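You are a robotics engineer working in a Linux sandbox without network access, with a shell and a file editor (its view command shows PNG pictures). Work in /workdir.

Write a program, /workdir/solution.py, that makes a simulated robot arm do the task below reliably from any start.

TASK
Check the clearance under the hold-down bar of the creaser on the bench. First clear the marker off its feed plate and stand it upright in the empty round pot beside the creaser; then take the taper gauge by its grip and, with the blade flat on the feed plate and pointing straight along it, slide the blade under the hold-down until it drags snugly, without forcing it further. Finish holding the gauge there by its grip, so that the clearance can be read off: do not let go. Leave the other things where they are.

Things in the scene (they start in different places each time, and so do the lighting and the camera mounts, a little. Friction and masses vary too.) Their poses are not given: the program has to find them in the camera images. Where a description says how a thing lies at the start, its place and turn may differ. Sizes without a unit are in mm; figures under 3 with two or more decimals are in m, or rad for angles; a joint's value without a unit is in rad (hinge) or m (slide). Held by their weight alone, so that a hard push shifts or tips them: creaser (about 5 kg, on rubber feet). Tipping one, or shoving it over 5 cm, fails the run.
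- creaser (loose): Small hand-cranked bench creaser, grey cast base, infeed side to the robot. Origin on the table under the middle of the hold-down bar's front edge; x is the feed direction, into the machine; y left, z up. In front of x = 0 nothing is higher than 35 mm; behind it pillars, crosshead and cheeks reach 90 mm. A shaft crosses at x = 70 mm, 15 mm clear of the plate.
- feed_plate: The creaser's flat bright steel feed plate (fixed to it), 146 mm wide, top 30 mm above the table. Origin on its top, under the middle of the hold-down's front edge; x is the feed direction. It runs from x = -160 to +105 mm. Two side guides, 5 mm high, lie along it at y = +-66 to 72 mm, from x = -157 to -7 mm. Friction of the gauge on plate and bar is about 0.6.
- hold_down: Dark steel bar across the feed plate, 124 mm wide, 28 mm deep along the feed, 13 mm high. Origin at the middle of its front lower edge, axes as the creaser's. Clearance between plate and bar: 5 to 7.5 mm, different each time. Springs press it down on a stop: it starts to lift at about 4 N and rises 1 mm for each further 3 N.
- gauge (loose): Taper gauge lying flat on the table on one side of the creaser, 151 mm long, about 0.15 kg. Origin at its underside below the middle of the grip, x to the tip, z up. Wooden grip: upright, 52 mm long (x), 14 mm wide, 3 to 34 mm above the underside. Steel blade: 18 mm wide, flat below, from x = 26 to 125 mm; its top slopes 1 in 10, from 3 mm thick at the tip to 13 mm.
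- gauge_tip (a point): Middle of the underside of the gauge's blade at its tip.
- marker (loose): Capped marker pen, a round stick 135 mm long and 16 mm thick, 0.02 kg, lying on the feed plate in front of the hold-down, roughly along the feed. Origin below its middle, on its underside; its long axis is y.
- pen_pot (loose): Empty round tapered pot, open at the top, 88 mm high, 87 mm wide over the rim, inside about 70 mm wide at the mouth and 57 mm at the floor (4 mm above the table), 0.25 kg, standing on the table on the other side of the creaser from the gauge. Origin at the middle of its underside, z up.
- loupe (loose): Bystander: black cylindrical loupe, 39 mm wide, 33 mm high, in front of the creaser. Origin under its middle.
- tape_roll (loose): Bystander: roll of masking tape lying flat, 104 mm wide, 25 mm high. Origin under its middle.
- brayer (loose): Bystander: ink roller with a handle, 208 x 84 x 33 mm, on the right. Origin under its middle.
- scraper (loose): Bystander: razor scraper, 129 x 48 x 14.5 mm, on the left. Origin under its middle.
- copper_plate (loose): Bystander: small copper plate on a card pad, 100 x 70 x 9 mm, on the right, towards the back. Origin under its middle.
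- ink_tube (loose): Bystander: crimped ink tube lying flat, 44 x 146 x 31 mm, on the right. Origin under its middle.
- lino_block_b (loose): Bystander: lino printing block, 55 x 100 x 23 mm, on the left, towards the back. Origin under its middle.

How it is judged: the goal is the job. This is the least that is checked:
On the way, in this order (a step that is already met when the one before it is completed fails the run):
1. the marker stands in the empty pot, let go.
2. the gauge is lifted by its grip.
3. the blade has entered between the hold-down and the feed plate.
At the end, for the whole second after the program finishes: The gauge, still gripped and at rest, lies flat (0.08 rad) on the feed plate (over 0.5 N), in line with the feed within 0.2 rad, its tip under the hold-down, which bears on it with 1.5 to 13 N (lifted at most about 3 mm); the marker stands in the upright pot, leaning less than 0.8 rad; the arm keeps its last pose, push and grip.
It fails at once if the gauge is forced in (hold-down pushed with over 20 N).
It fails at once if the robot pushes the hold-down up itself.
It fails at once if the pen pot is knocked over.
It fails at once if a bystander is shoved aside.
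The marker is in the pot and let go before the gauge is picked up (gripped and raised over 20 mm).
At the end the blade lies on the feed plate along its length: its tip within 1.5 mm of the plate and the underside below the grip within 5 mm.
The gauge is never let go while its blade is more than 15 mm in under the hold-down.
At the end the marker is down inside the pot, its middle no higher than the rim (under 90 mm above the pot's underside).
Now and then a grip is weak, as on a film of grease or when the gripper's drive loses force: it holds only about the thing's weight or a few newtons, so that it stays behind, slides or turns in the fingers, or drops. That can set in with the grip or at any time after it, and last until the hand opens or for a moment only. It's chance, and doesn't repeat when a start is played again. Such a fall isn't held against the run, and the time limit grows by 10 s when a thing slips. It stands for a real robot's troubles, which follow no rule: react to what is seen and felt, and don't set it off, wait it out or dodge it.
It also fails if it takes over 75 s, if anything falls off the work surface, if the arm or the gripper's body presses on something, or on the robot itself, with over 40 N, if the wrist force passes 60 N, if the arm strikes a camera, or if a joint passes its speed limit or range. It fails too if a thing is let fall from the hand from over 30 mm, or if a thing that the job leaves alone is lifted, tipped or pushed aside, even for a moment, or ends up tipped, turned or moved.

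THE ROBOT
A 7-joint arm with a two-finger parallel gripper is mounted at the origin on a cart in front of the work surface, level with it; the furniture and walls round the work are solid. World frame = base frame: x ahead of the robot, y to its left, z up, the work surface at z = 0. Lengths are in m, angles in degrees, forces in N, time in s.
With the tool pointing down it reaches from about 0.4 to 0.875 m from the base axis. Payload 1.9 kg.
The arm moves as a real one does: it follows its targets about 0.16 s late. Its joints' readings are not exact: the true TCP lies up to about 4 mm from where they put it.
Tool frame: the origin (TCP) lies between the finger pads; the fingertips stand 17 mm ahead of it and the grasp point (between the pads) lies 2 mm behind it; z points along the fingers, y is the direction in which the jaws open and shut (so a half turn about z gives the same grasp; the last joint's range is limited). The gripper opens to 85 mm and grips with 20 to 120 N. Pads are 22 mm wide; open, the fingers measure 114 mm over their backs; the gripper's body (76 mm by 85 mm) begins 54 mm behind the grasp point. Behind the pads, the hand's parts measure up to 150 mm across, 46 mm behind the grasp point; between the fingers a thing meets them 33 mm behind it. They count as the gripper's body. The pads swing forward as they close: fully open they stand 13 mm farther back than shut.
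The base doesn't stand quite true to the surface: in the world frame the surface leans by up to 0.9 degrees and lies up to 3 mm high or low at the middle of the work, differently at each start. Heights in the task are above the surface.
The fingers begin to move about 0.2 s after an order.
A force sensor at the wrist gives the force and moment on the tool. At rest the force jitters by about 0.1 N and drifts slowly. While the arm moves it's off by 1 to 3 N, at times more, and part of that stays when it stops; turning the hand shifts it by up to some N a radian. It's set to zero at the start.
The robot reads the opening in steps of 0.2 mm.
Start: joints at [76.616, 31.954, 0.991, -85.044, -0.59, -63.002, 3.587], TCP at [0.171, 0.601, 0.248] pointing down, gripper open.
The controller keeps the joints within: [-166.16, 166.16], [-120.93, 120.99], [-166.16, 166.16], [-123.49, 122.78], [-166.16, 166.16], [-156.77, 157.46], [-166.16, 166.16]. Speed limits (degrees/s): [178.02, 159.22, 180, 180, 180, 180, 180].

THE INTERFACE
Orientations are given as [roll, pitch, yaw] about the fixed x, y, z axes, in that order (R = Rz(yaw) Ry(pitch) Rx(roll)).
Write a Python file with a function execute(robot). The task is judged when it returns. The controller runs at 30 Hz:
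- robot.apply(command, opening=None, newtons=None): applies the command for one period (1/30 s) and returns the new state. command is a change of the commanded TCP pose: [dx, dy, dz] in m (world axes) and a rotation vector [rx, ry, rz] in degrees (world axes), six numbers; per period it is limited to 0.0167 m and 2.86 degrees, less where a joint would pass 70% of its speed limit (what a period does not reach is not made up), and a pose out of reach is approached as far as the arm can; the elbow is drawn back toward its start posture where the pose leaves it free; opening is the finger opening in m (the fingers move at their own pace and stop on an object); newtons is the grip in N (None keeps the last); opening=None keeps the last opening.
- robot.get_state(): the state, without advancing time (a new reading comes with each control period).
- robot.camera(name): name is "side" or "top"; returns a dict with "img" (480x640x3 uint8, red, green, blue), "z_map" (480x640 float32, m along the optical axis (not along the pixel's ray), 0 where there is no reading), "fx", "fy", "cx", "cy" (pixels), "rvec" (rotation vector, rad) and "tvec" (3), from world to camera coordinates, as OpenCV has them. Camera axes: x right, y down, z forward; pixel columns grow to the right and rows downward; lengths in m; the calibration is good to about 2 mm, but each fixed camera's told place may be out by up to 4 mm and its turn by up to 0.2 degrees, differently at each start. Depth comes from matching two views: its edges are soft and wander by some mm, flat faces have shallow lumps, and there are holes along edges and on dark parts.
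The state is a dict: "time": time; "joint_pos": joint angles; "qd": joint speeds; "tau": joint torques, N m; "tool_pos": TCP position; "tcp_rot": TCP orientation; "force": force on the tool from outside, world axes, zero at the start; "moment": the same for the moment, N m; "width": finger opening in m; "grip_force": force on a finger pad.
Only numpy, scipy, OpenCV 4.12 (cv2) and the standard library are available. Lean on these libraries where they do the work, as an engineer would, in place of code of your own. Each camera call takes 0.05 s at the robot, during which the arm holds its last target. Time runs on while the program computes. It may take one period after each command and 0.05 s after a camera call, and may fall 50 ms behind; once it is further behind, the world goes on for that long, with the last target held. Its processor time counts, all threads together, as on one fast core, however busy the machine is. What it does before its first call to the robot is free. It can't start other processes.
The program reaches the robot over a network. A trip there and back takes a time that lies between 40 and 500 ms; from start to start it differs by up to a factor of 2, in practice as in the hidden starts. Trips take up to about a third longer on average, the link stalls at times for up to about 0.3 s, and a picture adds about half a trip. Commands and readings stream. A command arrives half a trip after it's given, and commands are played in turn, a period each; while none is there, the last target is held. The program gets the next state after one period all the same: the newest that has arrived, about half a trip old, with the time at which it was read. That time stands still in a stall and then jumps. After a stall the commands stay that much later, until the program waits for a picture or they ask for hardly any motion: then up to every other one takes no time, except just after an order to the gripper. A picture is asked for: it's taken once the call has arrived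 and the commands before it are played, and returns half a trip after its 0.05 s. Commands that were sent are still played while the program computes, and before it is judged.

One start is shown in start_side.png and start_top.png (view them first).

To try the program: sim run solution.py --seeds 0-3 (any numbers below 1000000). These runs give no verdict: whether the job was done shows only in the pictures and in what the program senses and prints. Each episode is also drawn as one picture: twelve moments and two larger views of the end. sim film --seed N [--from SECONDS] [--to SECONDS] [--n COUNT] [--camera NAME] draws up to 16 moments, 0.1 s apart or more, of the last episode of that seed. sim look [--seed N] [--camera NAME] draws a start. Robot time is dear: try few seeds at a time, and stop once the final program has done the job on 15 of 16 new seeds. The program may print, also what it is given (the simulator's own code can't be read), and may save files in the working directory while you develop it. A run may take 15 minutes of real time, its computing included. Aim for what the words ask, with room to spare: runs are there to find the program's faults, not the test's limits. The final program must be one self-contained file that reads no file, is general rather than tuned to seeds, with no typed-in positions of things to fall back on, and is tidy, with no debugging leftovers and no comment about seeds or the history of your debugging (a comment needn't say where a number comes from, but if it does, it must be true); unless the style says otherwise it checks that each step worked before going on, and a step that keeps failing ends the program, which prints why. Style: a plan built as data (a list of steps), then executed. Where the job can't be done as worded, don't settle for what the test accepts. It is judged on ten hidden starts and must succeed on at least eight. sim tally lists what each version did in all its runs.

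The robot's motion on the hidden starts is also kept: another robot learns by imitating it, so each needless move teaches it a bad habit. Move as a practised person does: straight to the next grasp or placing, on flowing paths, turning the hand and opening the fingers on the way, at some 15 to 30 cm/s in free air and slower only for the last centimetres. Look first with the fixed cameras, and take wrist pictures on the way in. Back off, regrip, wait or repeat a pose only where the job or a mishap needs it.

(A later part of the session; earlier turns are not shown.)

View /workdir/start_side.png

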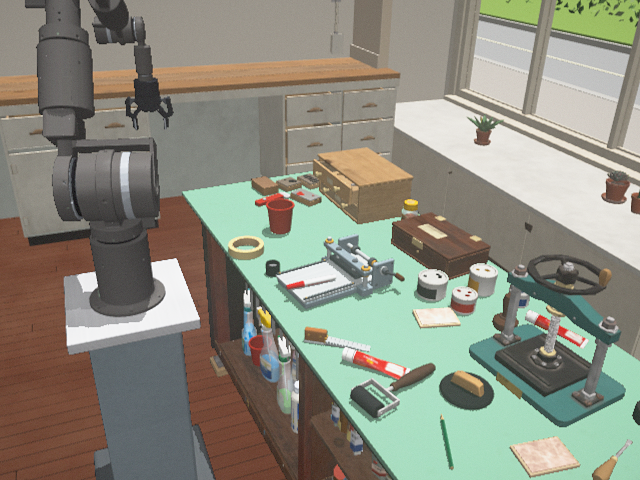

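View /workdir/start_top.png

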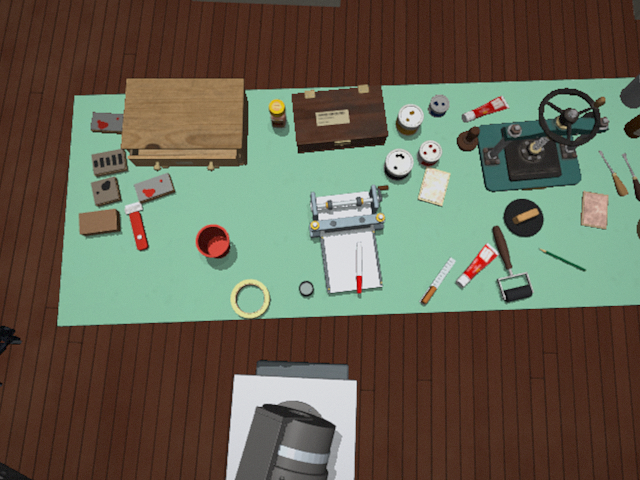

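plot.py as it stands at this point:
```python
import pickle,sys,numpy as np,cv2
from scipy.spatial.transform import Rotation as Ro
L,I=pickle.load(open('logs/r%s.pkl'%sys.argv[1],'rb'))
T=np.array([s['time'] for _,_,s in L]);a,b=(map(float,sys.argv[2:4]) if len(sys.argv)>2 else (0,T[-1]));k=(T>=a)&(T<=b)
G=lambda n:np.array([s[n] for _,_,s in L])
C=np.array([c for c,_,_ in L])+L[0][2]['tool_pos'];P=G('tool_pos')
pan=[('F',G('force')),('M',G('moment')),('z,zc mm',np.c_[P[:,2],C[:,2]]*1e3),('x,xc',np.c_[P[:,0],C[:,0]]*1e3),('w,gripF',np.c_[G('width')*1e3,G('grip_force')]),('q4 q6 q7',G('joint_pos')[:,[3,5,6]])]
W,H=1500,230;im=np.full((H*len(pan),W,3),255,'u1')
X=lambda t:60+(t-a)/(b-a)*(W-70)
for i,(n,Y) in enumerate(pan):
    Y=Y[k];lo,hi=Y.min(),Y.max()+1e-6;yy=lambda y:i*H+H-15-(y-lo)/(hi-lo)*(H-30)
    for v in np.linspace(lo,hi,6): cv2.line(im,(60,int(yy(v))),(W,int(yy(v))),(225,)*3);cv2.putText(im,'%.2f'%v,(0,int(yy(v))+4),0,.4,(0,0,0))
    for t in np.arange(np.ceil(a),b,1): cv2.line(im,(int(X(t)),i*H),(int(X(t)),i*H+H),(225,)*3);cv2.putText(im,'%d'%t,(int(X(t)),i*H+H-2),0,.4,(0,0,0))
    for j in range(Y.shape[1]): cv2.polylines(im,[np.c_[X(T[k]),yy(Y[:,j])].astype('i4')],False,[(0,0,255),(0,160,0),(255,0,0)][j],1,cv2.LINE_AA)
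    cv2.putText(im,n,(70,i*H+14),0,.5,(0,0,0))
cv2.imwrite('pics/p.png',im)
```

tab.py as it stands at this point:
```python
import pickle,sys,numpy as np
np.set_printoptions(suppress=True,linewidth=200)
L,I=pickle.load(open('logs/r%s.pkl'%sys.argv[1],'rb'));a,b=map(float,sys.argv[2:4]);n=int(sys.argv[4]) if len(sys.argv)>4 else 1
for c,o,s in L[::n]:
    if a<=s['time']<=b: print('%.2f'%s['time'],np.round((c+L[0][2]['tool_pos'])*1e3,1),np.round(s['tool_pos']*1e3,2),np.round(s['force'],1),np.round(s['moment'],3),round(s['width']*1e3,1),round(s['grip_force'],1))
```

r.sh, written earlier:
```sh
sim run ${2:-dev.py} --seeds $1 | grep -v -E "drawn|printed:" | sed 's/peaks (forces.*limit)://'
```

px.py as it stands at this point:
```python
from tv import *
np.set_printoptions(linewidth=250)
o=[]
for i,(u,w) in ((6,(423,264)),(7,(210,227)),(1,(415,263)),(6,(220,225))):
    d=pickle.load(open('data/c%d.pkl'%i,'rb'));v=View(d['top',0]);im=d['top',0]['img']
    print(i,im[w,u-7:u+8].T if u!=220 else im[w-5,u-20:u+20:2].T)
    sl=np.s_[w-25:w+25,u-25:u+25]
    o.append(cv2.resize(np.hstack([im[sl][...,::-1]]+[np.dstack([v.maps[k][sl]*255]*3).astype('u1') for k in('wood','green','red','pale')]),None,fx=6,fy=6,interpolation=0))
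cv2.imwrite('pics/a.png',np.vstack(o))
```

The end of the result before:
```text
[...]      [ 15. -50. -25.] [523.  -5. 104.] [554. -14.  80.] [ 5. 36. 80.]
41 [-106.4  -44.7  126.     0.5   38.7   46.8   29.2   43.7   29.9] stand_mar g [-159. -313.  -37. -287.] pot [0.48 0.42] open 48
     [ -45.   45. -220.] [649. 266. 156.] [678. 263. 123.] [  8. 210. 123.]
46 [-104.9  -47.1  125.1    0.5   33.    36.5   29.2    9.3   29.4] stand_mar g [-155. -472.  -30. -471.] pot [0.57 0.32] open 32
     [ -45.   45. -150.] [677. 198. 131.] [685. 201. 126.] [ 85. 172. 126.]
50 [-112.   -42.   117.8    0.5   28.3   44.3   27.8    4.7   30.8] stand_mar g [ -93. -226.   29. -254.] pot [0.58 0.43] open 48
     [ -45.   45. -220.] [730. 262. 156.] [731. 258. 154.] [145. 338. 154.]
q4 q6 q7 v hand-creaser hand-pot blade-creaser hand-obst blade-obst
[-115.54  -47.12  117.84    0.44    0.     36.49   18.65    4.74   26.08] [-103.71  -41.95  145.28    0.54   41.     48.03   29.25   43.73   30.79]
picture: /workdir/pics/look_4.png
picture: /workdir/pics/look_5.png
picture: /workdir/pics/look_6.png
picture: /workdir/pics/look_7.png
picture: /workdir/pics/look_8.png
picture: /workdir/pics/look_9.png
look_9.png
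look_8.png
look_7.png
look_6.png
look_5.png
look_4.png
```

```bash
cd /workdir && python3 - <<'E'
import cv2,pickle,numpy as np
A=pickle.load(open('data/all.pk','rb'))
for k,s in zip(range(4,10),(310,311,312,325,326,327)):
    im=cv2.imread('pics/look_%d.png'%k);
    if im.shape[:2]!=(480,640): im=cv2.resize(im,(640,480))
    d=[np.abs(im[...,::-1].astype(int)-c['img']).mean() for c in A];print(s,np.argmin(d),round(min(d),1))
E
```

```text
310 11 2.2
311 12 2.1
312 13 2.1
325 26 2.1
326 28 2.0
327 27 2.2
```

```bash
cd /workdir && sh r.sh 201,311,327,329; sim tally | tail -2
```

```text
seed 201: ran (28.4 s, 0.3 s of it while the program computed)
   {'wrist_N': 14.96, 'joint_speed': 0.38}
    [ 0.66  -0.01   0.     0.035] [ 0.384 -0.332  0.     0.083] [ 0.566 -0.013  0.03   0.049] [ 0.376  0.38   0.    -0.091]
    rise -1.2 w 12.5
    trim -0.6
    the blade is about 28 mm under the bar and dragged with 7.1 N
    done: the gauge is held snug under the hold-down
    after: drag 4.7 up 3.8 heel -1.1
    log 4864609 | survey 0.0, grasp_marker 0.5, carry_marker 7.5, aim_marker 10.9, stand_marker 11.4, reach_gauge 12.9, confirm_marker 16.9, lift_gauge 17.0, carry_gauge 18.4, land_gauge 21.1, slide_gauge 22.6, hold_snug 24.9, end 25.9
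seed 311: ran (25.9 s, 0.43 s of it while the program computed)
   {'wrist_N': 16.92, 'joint_speed': 0.42}
    [0.619 0.008 0.    0.07 ] [ 0.563 -0.355  0.     2.758] [ 0.518  0.01   0.03  -0.125] [0.516 0.151 0.    0.356]
    rise -1.1 w 12.3
    trim 0.2
    the blade is about 27 mm under the bar and dragged with 7.3 N
    done: the gauge is held snug under the hold-down
    after: drag 5.1 up 4.1 heel -0.2
    log 4862015 | survey 0.0, grasp_marker 0.5, carry_marker 6.6, aim_marker 9.7, stand_marker 9.9, reach_gauge 11.3, confirm_marker 15.3, lift_gauge 15.5, carry_gauge 16.9, land_gauge 18.8, slide_gauge 20.0, hold_snug 22.3, end 23.4
seed 327: ran (26.39 s, 0.26 s of it while the program computed)
   {'wrist_N': 32.66, 'joint_speed': 0.46}
    [ 0.524 -0.09  -0.    -0.15 ] [0.521 0.278 0.    1.948] [ 0.43  -0.092  0.03  -0.056] [ 0.52  -0.265  0.    -0.   ]
    rise 0.1 w 12.7
    trim -0.1
    the blade is about 31 mm under the bar and dragged with 6.4 N
    done: the gauge is held snug under the hold-down
    after: drag -6.8 up 30.4 heel 24.9
    log 4860523 | survey 0.0, grasp_marker 0.4, carry_marker 6.4, aim_marker 9.3, stand_marker 9.5, reach_gauge 11.7, confirm_marker 15.3, lift_gauge 15.7, carry_gauge 17.1, land_gauge 19.4, slide_gauge 20.6, hold_snug 23.0, end 23.9
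seed 329: ran (28.25 s, 0.24 s of it while the program computed)
   {'wrist_N': 20.21, 'joint_speed': 0.4}
    [ 0.507 -0.126  0.     0.182] [ 0.501 -0.392  0.    -1.655] [ 0.409 -0.138  0.03   0.391] [ 0.376  0.235  0.    -0.167]
    rise 1.2 w 12.7
    trim -0.4
    the blade is about 34 mm under the bar and dragged with 7.4 N
    done: the gauge is held snug under the hold-down
    after: drag 5.5 up 4.4 heel 0.1
    log 4864161 | survey 0.0, grasp_marker 0.4, carry_marker 6.6, aim_marker 10.3, stand_marker 10.6, reach_gauge 12.7, confirm_marker 16.6, lift_gauge 16.8, carry_gauge 18.1, land_gauge 20.7, slide_gauge 22.1, hold_snug 24.7, end 25.8
4 run
version 21, dev.py: 4 runs, on seeds 201,311,327,329; peak wrist force 33 N, highest fall 1 mm, largest shift of a thing to be left alone 0 mm
The program as it stands hasn't run.
```

```bash
cd /workdir && python3 plot.py 4860523 13 26
```

View /workdir/pics/p.png

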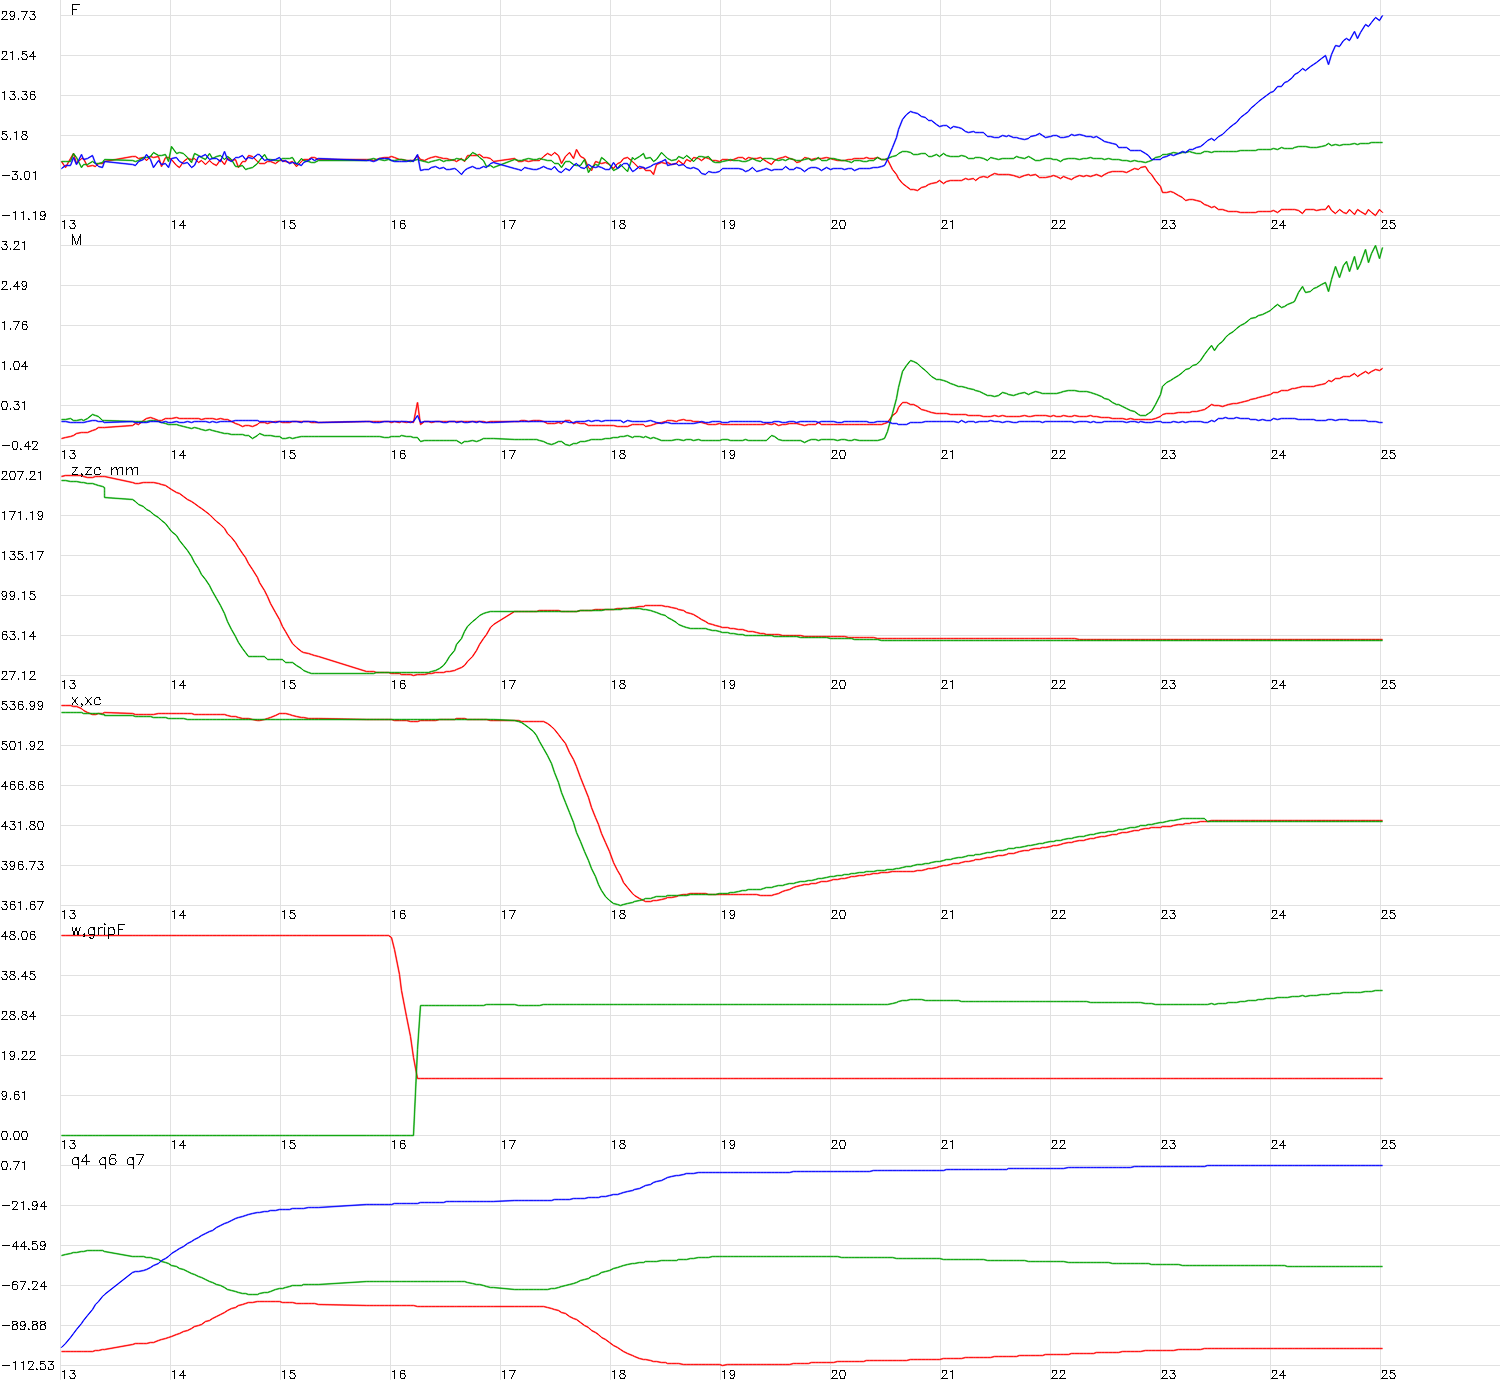

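```bash
cd /workdir && python3 - <<'E'
import pickle,glob,os,numpy as np
np.set_printoptions(precision=2,suppress=True,linewidth=220)
R=[]
for f in sorted(glob.glob('logs/r*.pkl'),key=os.path.getmtime)[-28:]:
    L,I=pickle.load(open(f,'rb'))
    C=np.array([c for c,_,_ in L])+[0.1708,0.6011,0.2484];P=np.array([s['tool_pos'] for _,_,s in L]);F=np.array([s['force'] for _,_,s in L])
    if np.ptp(P[-45:],axis=0).max()>.003 or L[-1][2]['grip_force']<20: continue
    e=(C-P)[-30:].mean(0)*1e3;R.append(np.r_[e,F[-1,2]-F[-31,2]]);print(f,'target-hand',e,'dF/s',F[-1]-F[-31],'F',F[-1],'move in last 1.3s',(P[-1]-P[-40])*1e3)
R=np.array(R);print(np.corrcoef(R.T)[3]);print(np.linalg.lstsq(np.c_[R[:,:3],np.ones(len(R))],R[:,3],rcond=None)[0])
E
python3 tab.py 4860523 22.9 24.2 2
```

```text
logs/r1617582.pkl target-hand [-0.16 -0.07  0.09] dF/s [-1.45 -0.51  3.76] F [-13.94  -1.09  12.19] move in last 1.3s [ 0.    0.03 -0.04]
logs/r1619855.pkl target-hand [-0.36  0.06  0.13] dF/s [ 0.06 -0.22  6.27] F [-10.55   2.14  16.93] move in last 1.3s [ 0.07 -0.07 -0.11]
logs/r1623082.pkl target-hand [-0.06 -0.04  0.02] dF/s [-2.33 -0.99  1.47] F [-10.04  -0.67   3.02] move in last 1.3s [-0.01  0.02 -0.05]
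logs/r1785989.pkl target-hand [-0.    0.01  0.1 ] dF/s [0.02 0.55 6.08] F [-9.17  1.35 11.06] move in last 1.3s [ 0.03 -0.04 -0.1 ]
logs/r1839764.pkl target-hand [ 0.02 -0.    0.02] dF/s [1.98 0.3  7.29] F [ 3.21  0.96 46.43] move in last 1.3s [-0.05 -0.01 -0.07]
logs/r1967630.pkl target-hand [-0.22 -0.02 -0.01] dF/s [0.02 0.01 0.04] F [-9.14 -0.89  1.82] move in last 1.3s [ 0.  0. -0.]
logs/r2006895.pkl target-hand [ 0.02 -0.    0.06] dF/s [ 2.79  1.09 17.13] F [ 4.12  2.78 44.42] move in last 1.3s [-0.05 -0.   -0.1 ]
logs/r2173549.pkl target-hand [-0.27 -0.12  0.08] dF/s [-0.27  1.01  3.78] F [-7.91 -0.15  7.72] move in last 1.3s [ 0.08  0.13 -0.05]
logs/r2297282.pkl target-hand [-0.2   0.03  0.14] dF/s [-0.01  0.03  0.08] F [-9.58  1.89  4.74] move in last 1.3s [-0.    0.01  0.01]
logs/r2414821.pkl target-hand [-0.06 -0.01  0.45] dF/s [-1.23  0.11  4.63] F [-11.43  -0.06  12.41] move in last 1.3s [ 0.01 -0.01 -0.05]
logs/r2421665.pkl target-hand [-0.11 -0.11  0.14] dF/s [-0.95 -1.39  2.48] F [-10.81  -2.11   7.51] move in last 1.3s [ 0.05  0.07 -0.02]
logs/r2561803.pkl target-hand [-0.35  0.05  0.19] dF/s [-1.05  0.6   2.45] F [-11.24   0.07  10.49] move in last 1.3s [ 0.09  0.01 -0.04]
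logs/r2562242.pkl target-hand [-0.29 -0.13  0.1 ] dF/s [ 1.75 -1.42 -0.27] F [-6.76 -1.35  2.81] move in last 1.3s [ 0.07  0.19 -0.02]
logs/r2857101.pkl target-hand [-0.27 -0.19  0.15] dF/s [ 0.88 -0.98 -0.23] F [-6.9  -1.24  3.93] move in last 1.3s [ 0.04  0.14 -0.01]
logs/r2870975.pkl target-hand [-0.49  0.13  1.43] dF/s [-1.05  0.82  6.17] F [-11.3    3.23  20.48] move in last 1.3s [ 0.03 -0.01  0.  ]
logs/r2876747.pkl target-hand [-0.73  0.03  0.01] dF/s [-0.61  0.02  0.18] F [-9.07  0.49  3.41] move in last 1.3s [ 0. -0. -0.]
logs/r3020795.pkl target-hand [-0.35  1.17  0.12] dF/s [ 4.02  2.97 -2.38] F [-4.88  6.39  0.83] move in last 1.3s [ 0.01 -1.3   0.11]
logs/r3025333.pkl target-hand [-0.27 -0.02  0.27] dF/s [-0.47  1.82 16.45] F [-6.21  2.59 26.12] move in last 1.3s [ 0.01 -0.03 -0.16]
logs/r3041726.pkl target-hand [-0.26  0.05 -0.  ] dF/s [ 0.05  0.06 -0.05] F [-8.65  1.57  4.36] move in last 1.3s [-0. -0. -0.]
logs/r3066120.pkl target-hand [-0.72 -0.04  0.31] dF/s [-5.3   0.12  5.99] F [-12.03  -0.56  11.44] move in last 1.3s [ 0.13  0.14 -0.04]
logs/r3427043.pkl target-hand [-0.46 -0.03 -0.03] dF/s [ 2.55 -0.9  -1.54] F [-5.28  0.18  0.52] move in last 1.3s [0.   0.13 0.09]
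logs/r3997540.pkl target-hand [-0.01 -0.07  0.27] dF/s [-2.24 -0.04  4.99] F [-10.44  -0.15   9.94] move in last 1.3s [ 0.02 -0.01 -0.06]
logs/r4860523.pkl target-hand [-0.44  0.04  0.56] dF/s [-0.44  1.34 15.59] F [-10.76   3.69  29.73] move in last 1.3s [ 0.04 -0.02 -0.16]
logs/r4862015.pkl target-hand [-0.07 -0.01  0.09] dF/s [ 1.79  0.01 -0.56] F [-7.9  -0.31  2.39] move in last 1.3s [-0.01  0.    0.02]
logs/r4864161.pkl target-hand [-0.13 -0.36  0.22] dF/s [-2.06 -2.75 -0.57] F [-7.53 -5.24  3.33] move in last 1.3s [0.03 0.5  0.05]
logs/r4864609.pkl target-hand [-0.27 -0.03  0.13] dF/s [0.   0.04 0.  ] F [-6.58 -0.45  2.67] move in last 1.3s [-0.  0. -0.]
[ 0.11 -0.11  0.3   1.  ]
[ 4.85 -2.04  6.63  3.77]
22.90 [432.1 -75.9  58.5] [428.94 -75.05  59.34] [-2.3 -0.3  0.9] [ 0.051  0.159 -0.   ] 13.5 31.6
22.96 [433.2 -76.1  58.4] [429.58 -75.13  59.34] [-4.1  0.6  0.1] [0.059 0.324 0.003] 13.5 31.4
23.02 [434.3 -76.2  58.3] [430.12 -75.22  59.36] [-6.6  1.1  0.5] [ 0.143  0.641 -0.003] 13.5 31.3
23.09 [435.4 -76.4  58.3] [430.8  -75.34  59.35] [-6.4  1.5  1.2] [0.165 0.752 0.001] 13.5 31.3
23.17 [436.6 -76.6  58.3] [431.88 -75.53  59.32] [-7.2  1.3  1.4] [ 0.168  0.85  -0.002] 13.5 31.3
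23.23 [437.7 -76.7  58.2] [432.84 -75.7   59.29] [-8.3  1.6  1.7] [0.174 0.952 0.002] 13.5 31.4
23.29 [437.7 -76.7  58.2] [433.68 -75.84  59.27] [-8.   1.6  2.3] [0.189 1.02  0.009] 13.5 31.4
23.37 [437.7 -76.7  58.2] [434.76 -76.02  59.25] [-8.4  1.4  2.8] [0.205 1.122 0.004] 13.5 31.4
23.43 [434.9 -76.2  58.2] [435.27 -76.1   59.23] [-9.3  1.8  4. ] [0.259 1.297 0.001] 13.5 31.5
23.49 [434.9 -76.2  58.3] [435.47 -76.11  59.21] [-9.5  1.7  4. ] [0.303 1.305 0.019] 13.5 31.5
23.57 [434.9 -76.2  58.3] [435.49 -76.1   59.2 ] [-10.1   1.8   5.3] [0.289 1.467 0.067] 13.5 31.6
23.62 [434.9 -76.2  58.3] [435.49 -76.1   59.19] [-10.4   1.8   6.5] [0.315 1.585 0.073] 13.5 31.8
23.69 [434.9 -76.2  58.4] [435.49 -76.1   59.18] [-10.5   1.8   7.8] [0.334 1.696 0.076] 13.5 31.9
23.77 [434.9 -76.2  58.4] [435.49 -76.1   59.17] [-10.8   1.9   9.4] [0.376 1.799 0.063] 13.5 32.1
23.82 [434.9 -76.2  58.5] [435.49 -76.1   59.17] [-10.7   2.   10.6] [0.403 1.874 0.053] 13.5 32.3
23.90 [434.9 -76.2  58.6] [435.49 -76.1   59.16] [-10.5   2.2  12.1] [0.443 1.942 0.033] 13.5 32.5
23.97 [434.9 -76.2  58.6] [435.49 -76.1   59.15] [-10.4   2.2  13.3] [0.478 1.989 0.034] 13.5 32.7
24.03 [434.9 -76.2  58.6] [435.51 -76.1   59.13] [-10.3   2.4  14.1] [0.54  2.075 0.069] 13.5 32.8
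24.10 [434.9 -76.2  58.6] [435.51 -76.1   59.13] [-10.1   2.5  15.1] [0.573 2.085 0.073] 13.5 33.0
24.16 [434.9 -76.2  58.6] [435.51 -76.1   59.12] [-10.    2.5  16.2] [0.575 2.13  0.066] 13.5 33.1
```

```bash
cd /workdir && md5sum solution.py; sh r.sh 400-403 solution.py; sh r.sh 404-407 solution.py; sim tally | tail -1
```

```text
cc295a3f5a7c410821699b319d0f559b  solution.py
seed 400: ran (25.17 s, 0.35 s of it while the program computed)
   {'wrist_N': 14.08, 'joint_speed': 0.51}
    the blade is about 50 mm under the bar and dragged with 6.0 N
    done: the gauge is held snug under the hold-down
seed 401: ran (26.25 s, 0.24 s of it while the program computed)
   {'wrist_N': 11.22, 'joint_speed': 0.4}
    the blade is about 41 mm under the bar and dragged with 5.4 N
    done: the gauge is held snug under the hold-down
seed 402: ran (24.24 s, 0.33 s of it while the program computed)
   {'wrist_N': 19.43, 'joint_speed': 0.52}
    the blade is about 39 mm under the bar and dragged with 7.7 N
    done: the gauge is held snug under the hold-down
seed 403: ran (27.82 s, 0.2 s of it while the program computed)
   {'wrist_N': 15.35, 'joint_speed': 0.42}
    the blade is about 37 mm under the bar and dragged with 6.4 N
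    done: the gauge is held snug under the hold-down
4 run
seed 404: ran (26.37 s, 0.29 s of it while the program computed)
   {'wrist_N': 22.53, 'joint_speed': 0.58}
    the blade is about 47 mm under the bar and dragged with 6.1 N
    done: the gauge is held snug under the hold-down
seed 405: ran (26.57 s, 0.26 s of it while the program computed)
   {'wrist_N': 16.3, 'joint_speed': 0.42}
    the blade is about 31 mm under the bar and dragged with 8.0 N
    done: the gauge is held snug under the hold-down
seed 406: ran (34.38 s, 0.3 s of it while the program computed)
   {'wrist_N': 15.47, 'joint_speed': 0.38}
    carry the marker to the pot: the marker slipped out of the fingers
    the blade is about 28 mm under the bar and dragged with 7.5 N
    done: the gauge is held snug under the hold-down
seed 407: ran (26.93 s, 0.29 s of it while the program computed)
   {'wrist_N': 22.39, 'joint_speed': 0.49}
    the blade is about 43 mm under the bar and dragged with 6.2 N
    done: the gauge is held snug under the hold-down
4 run
version 22, solution.py as it stands: 8 runs, on seeds 400-407; peak wrist force 22 N, highest fall 0 mm, largest shift of a thing to be left alone 0 mm
```

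```bash
cd /workdir && sh r.sh 408-411 solution.py; sh r.sh 412-415 solution.py; sim tally | tail -1; ls -t pics | head -16
```

```text
seed 408: ran (26.46 s, 0.26 s of it while the program computed)
   {'wrist_N': 17.27, 'joint_speed': 0.5}
    the blade is about 46 mm under the bar and dragged with 5.8 N
    done: the gauge is held snug under the hold-down
seed 409: ran (25.91 s, 0.28 s of it while the program computed)
   {'wrist_N': 17.46, 'joint_speed': 0.47}
    the blade is about 43 mm under the bar and dragged with 7.3 N
    done: the gauge is held snug under the hold-down
seed 410: ran (26.54 s, 0.25 s of it while the program computed)
   {'wrist_N': 10.29, 'joint_speed': 0.4}
    the blade is about 53 mm under the bar and dragged with 5.8 N
    done: the gauge is held snug under the hold-down
seed 411: ran (25.82 s, 0.19 s of it while the program computed)
   {'wrist_N': 12.93, 'joint_speed': 0.4}
    the blade is about 38 mm under the bar and dragged with 6.3 N
    done: the gauge is held snug under the hold-down
4 run
seed 412: ran (25.9 s, 0.25 s of it while the program computed)
   {'wrist_N': 16.55, 'joint_speed': 0.54}
    the blade is about 43 mm under the bar and dragged with 6.2 N
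    done: the gauge is held snug under the hold-down
seed 413: ran (24.97 s, 0.29 s of it while the program computed)
   {'wrist_N': 13.4, 'joint_speed': 0.51}
    the blade is about 38 mm under the bar and dragged with 6.3 N
    done: the gauge is held snug under the hold-down
seed 414: ran (26.82 s, 0.28 s of it while the program computed)
   {'wrist_N': 16.11, 'joint_speed': 0.42}
    the blade is about 45 mm under the bar and dragged with 5.9 N
    done: the gauge is held snug under the hold-down
seed 415: ran (26.24 s, 0.27 s of it while the program computed)
   {'wrist_N': 13.49, 'joint_speed': 0.39}
    the blade is about 37 mm under the bar and dragged with 6.2 N
    done: the gauge is held snug under the hold-down
4 run
version 22, solution.py as it stands: 16 runs, on seeds 400-415; peak wrist force 22 N, highest fall 1 mm, largest shift of a thing to be left alone 0 mm
film_135_415.png
film_135_414.png
film_135_413.png
film_135_412.png
film_131_411.png
film_131_410.png
film_131_409.png
film_131_408.png
film_127_407.png
film_127_406.png
film_127_405.png
film_127_404.png
film_123_403.png
film_123_402.png
film_123_401.png
film_123_400.png
```

```bash
cd /workdir && python3 - <<'E'
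import cv2,glob,numpy as np
o=[]
for s in range(400,416):
    im=cv2.imread(glob.glob('pics/film_*_%d.png'%s)[0])[675:]
    c=cv2.resize(im[120:340,770:1070],None,fx=1.5,fy=1.5,interpolation=cv2.INTER_CUBIC);cv2.putText(c,str(s),(4,20),0,.7,(0,255,255),2);o.append(c)
cv2.imwrite('pics/a.png',np.vstack([np.hstack(o[i:i+4]) for i in range(0,16,4)]))
E
md5sum solution.py; grep -nE "seed|debug|open\(|pickle|TODO" solution.py; awk 'length>110' solution.py; wc -l solution.py
```

View /workdir/pics/a.png

```text
cc295a3f5a7c410821699b319d0f559b  solution.py
1083 solution.py
```

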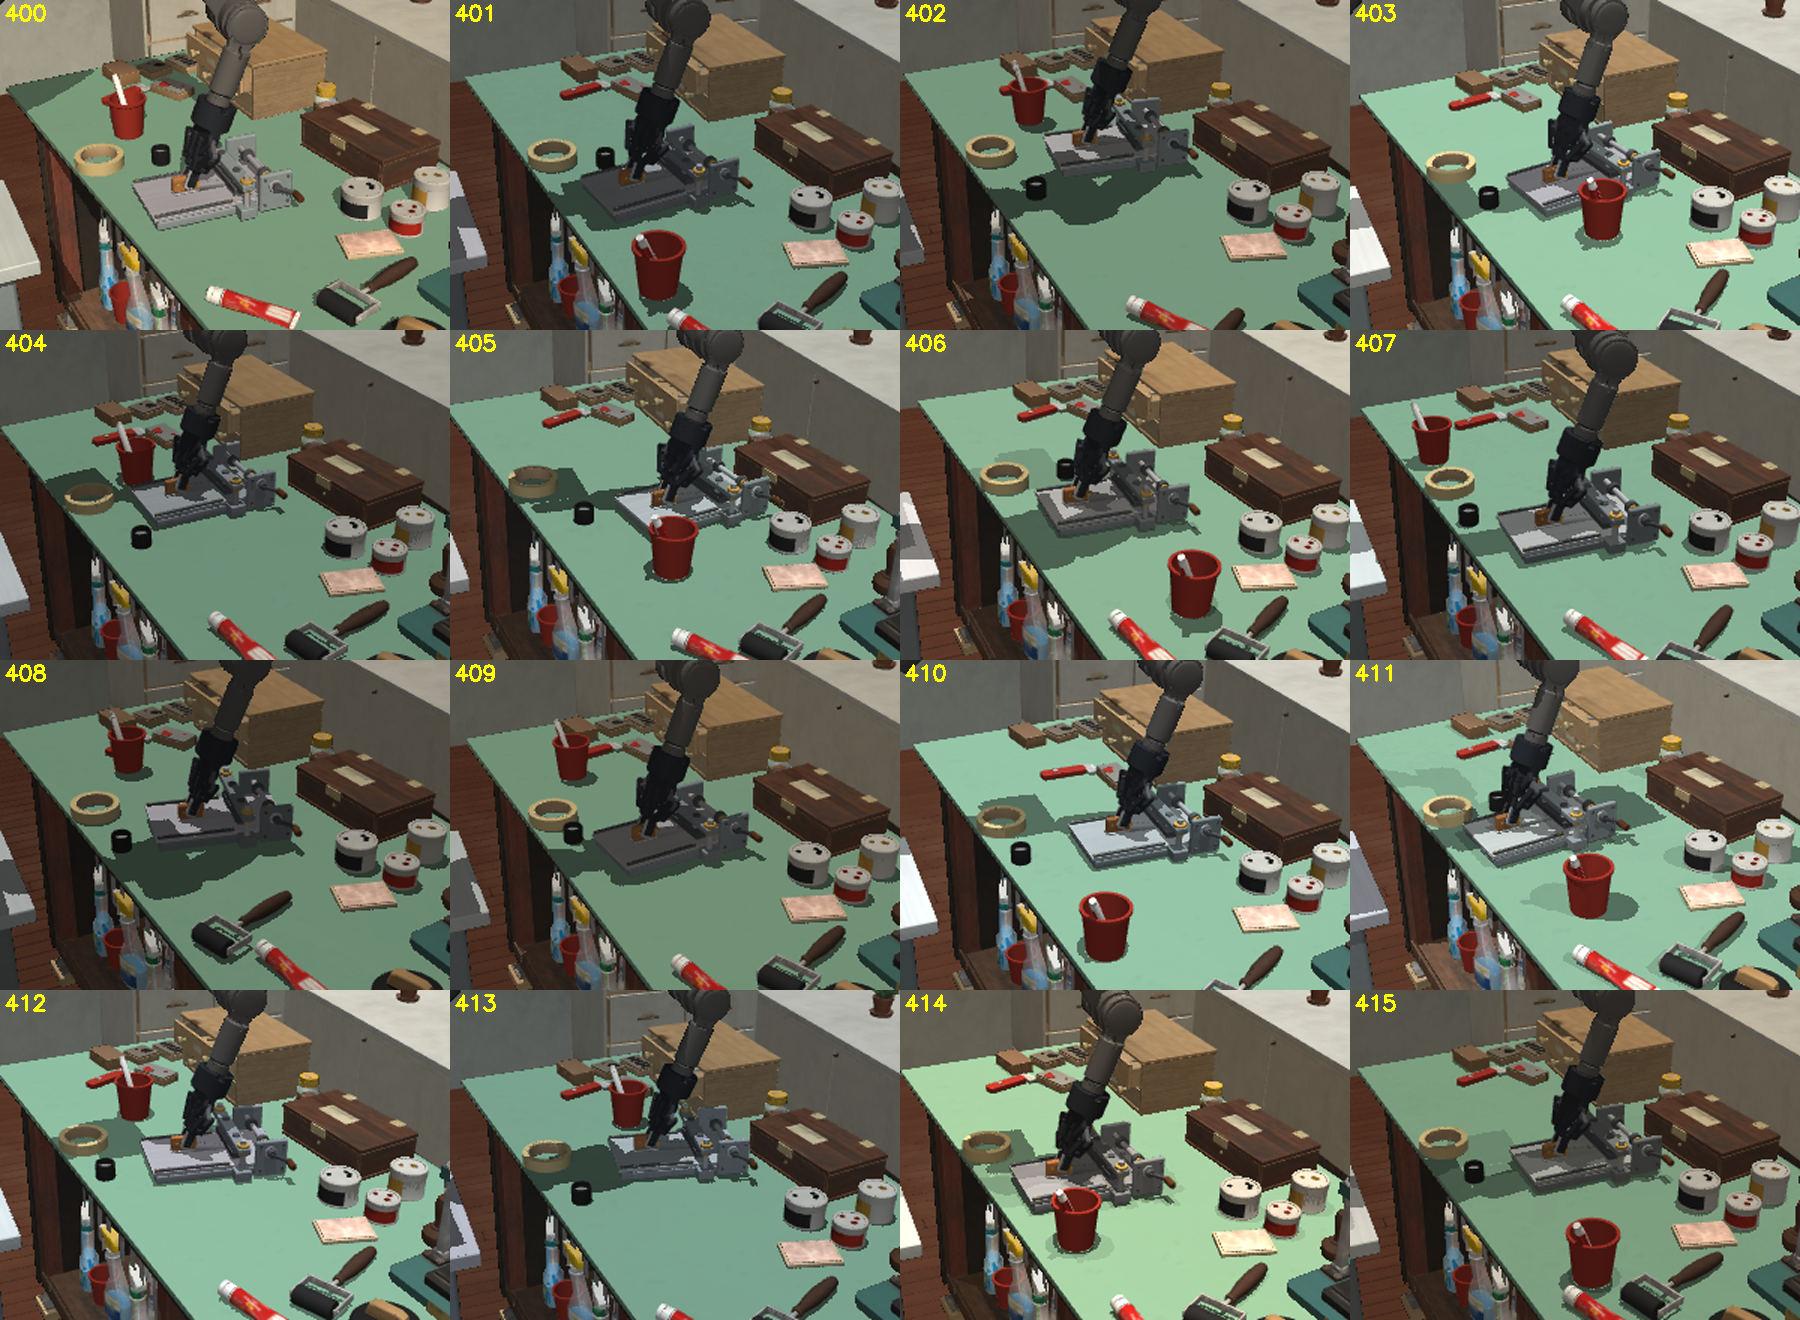

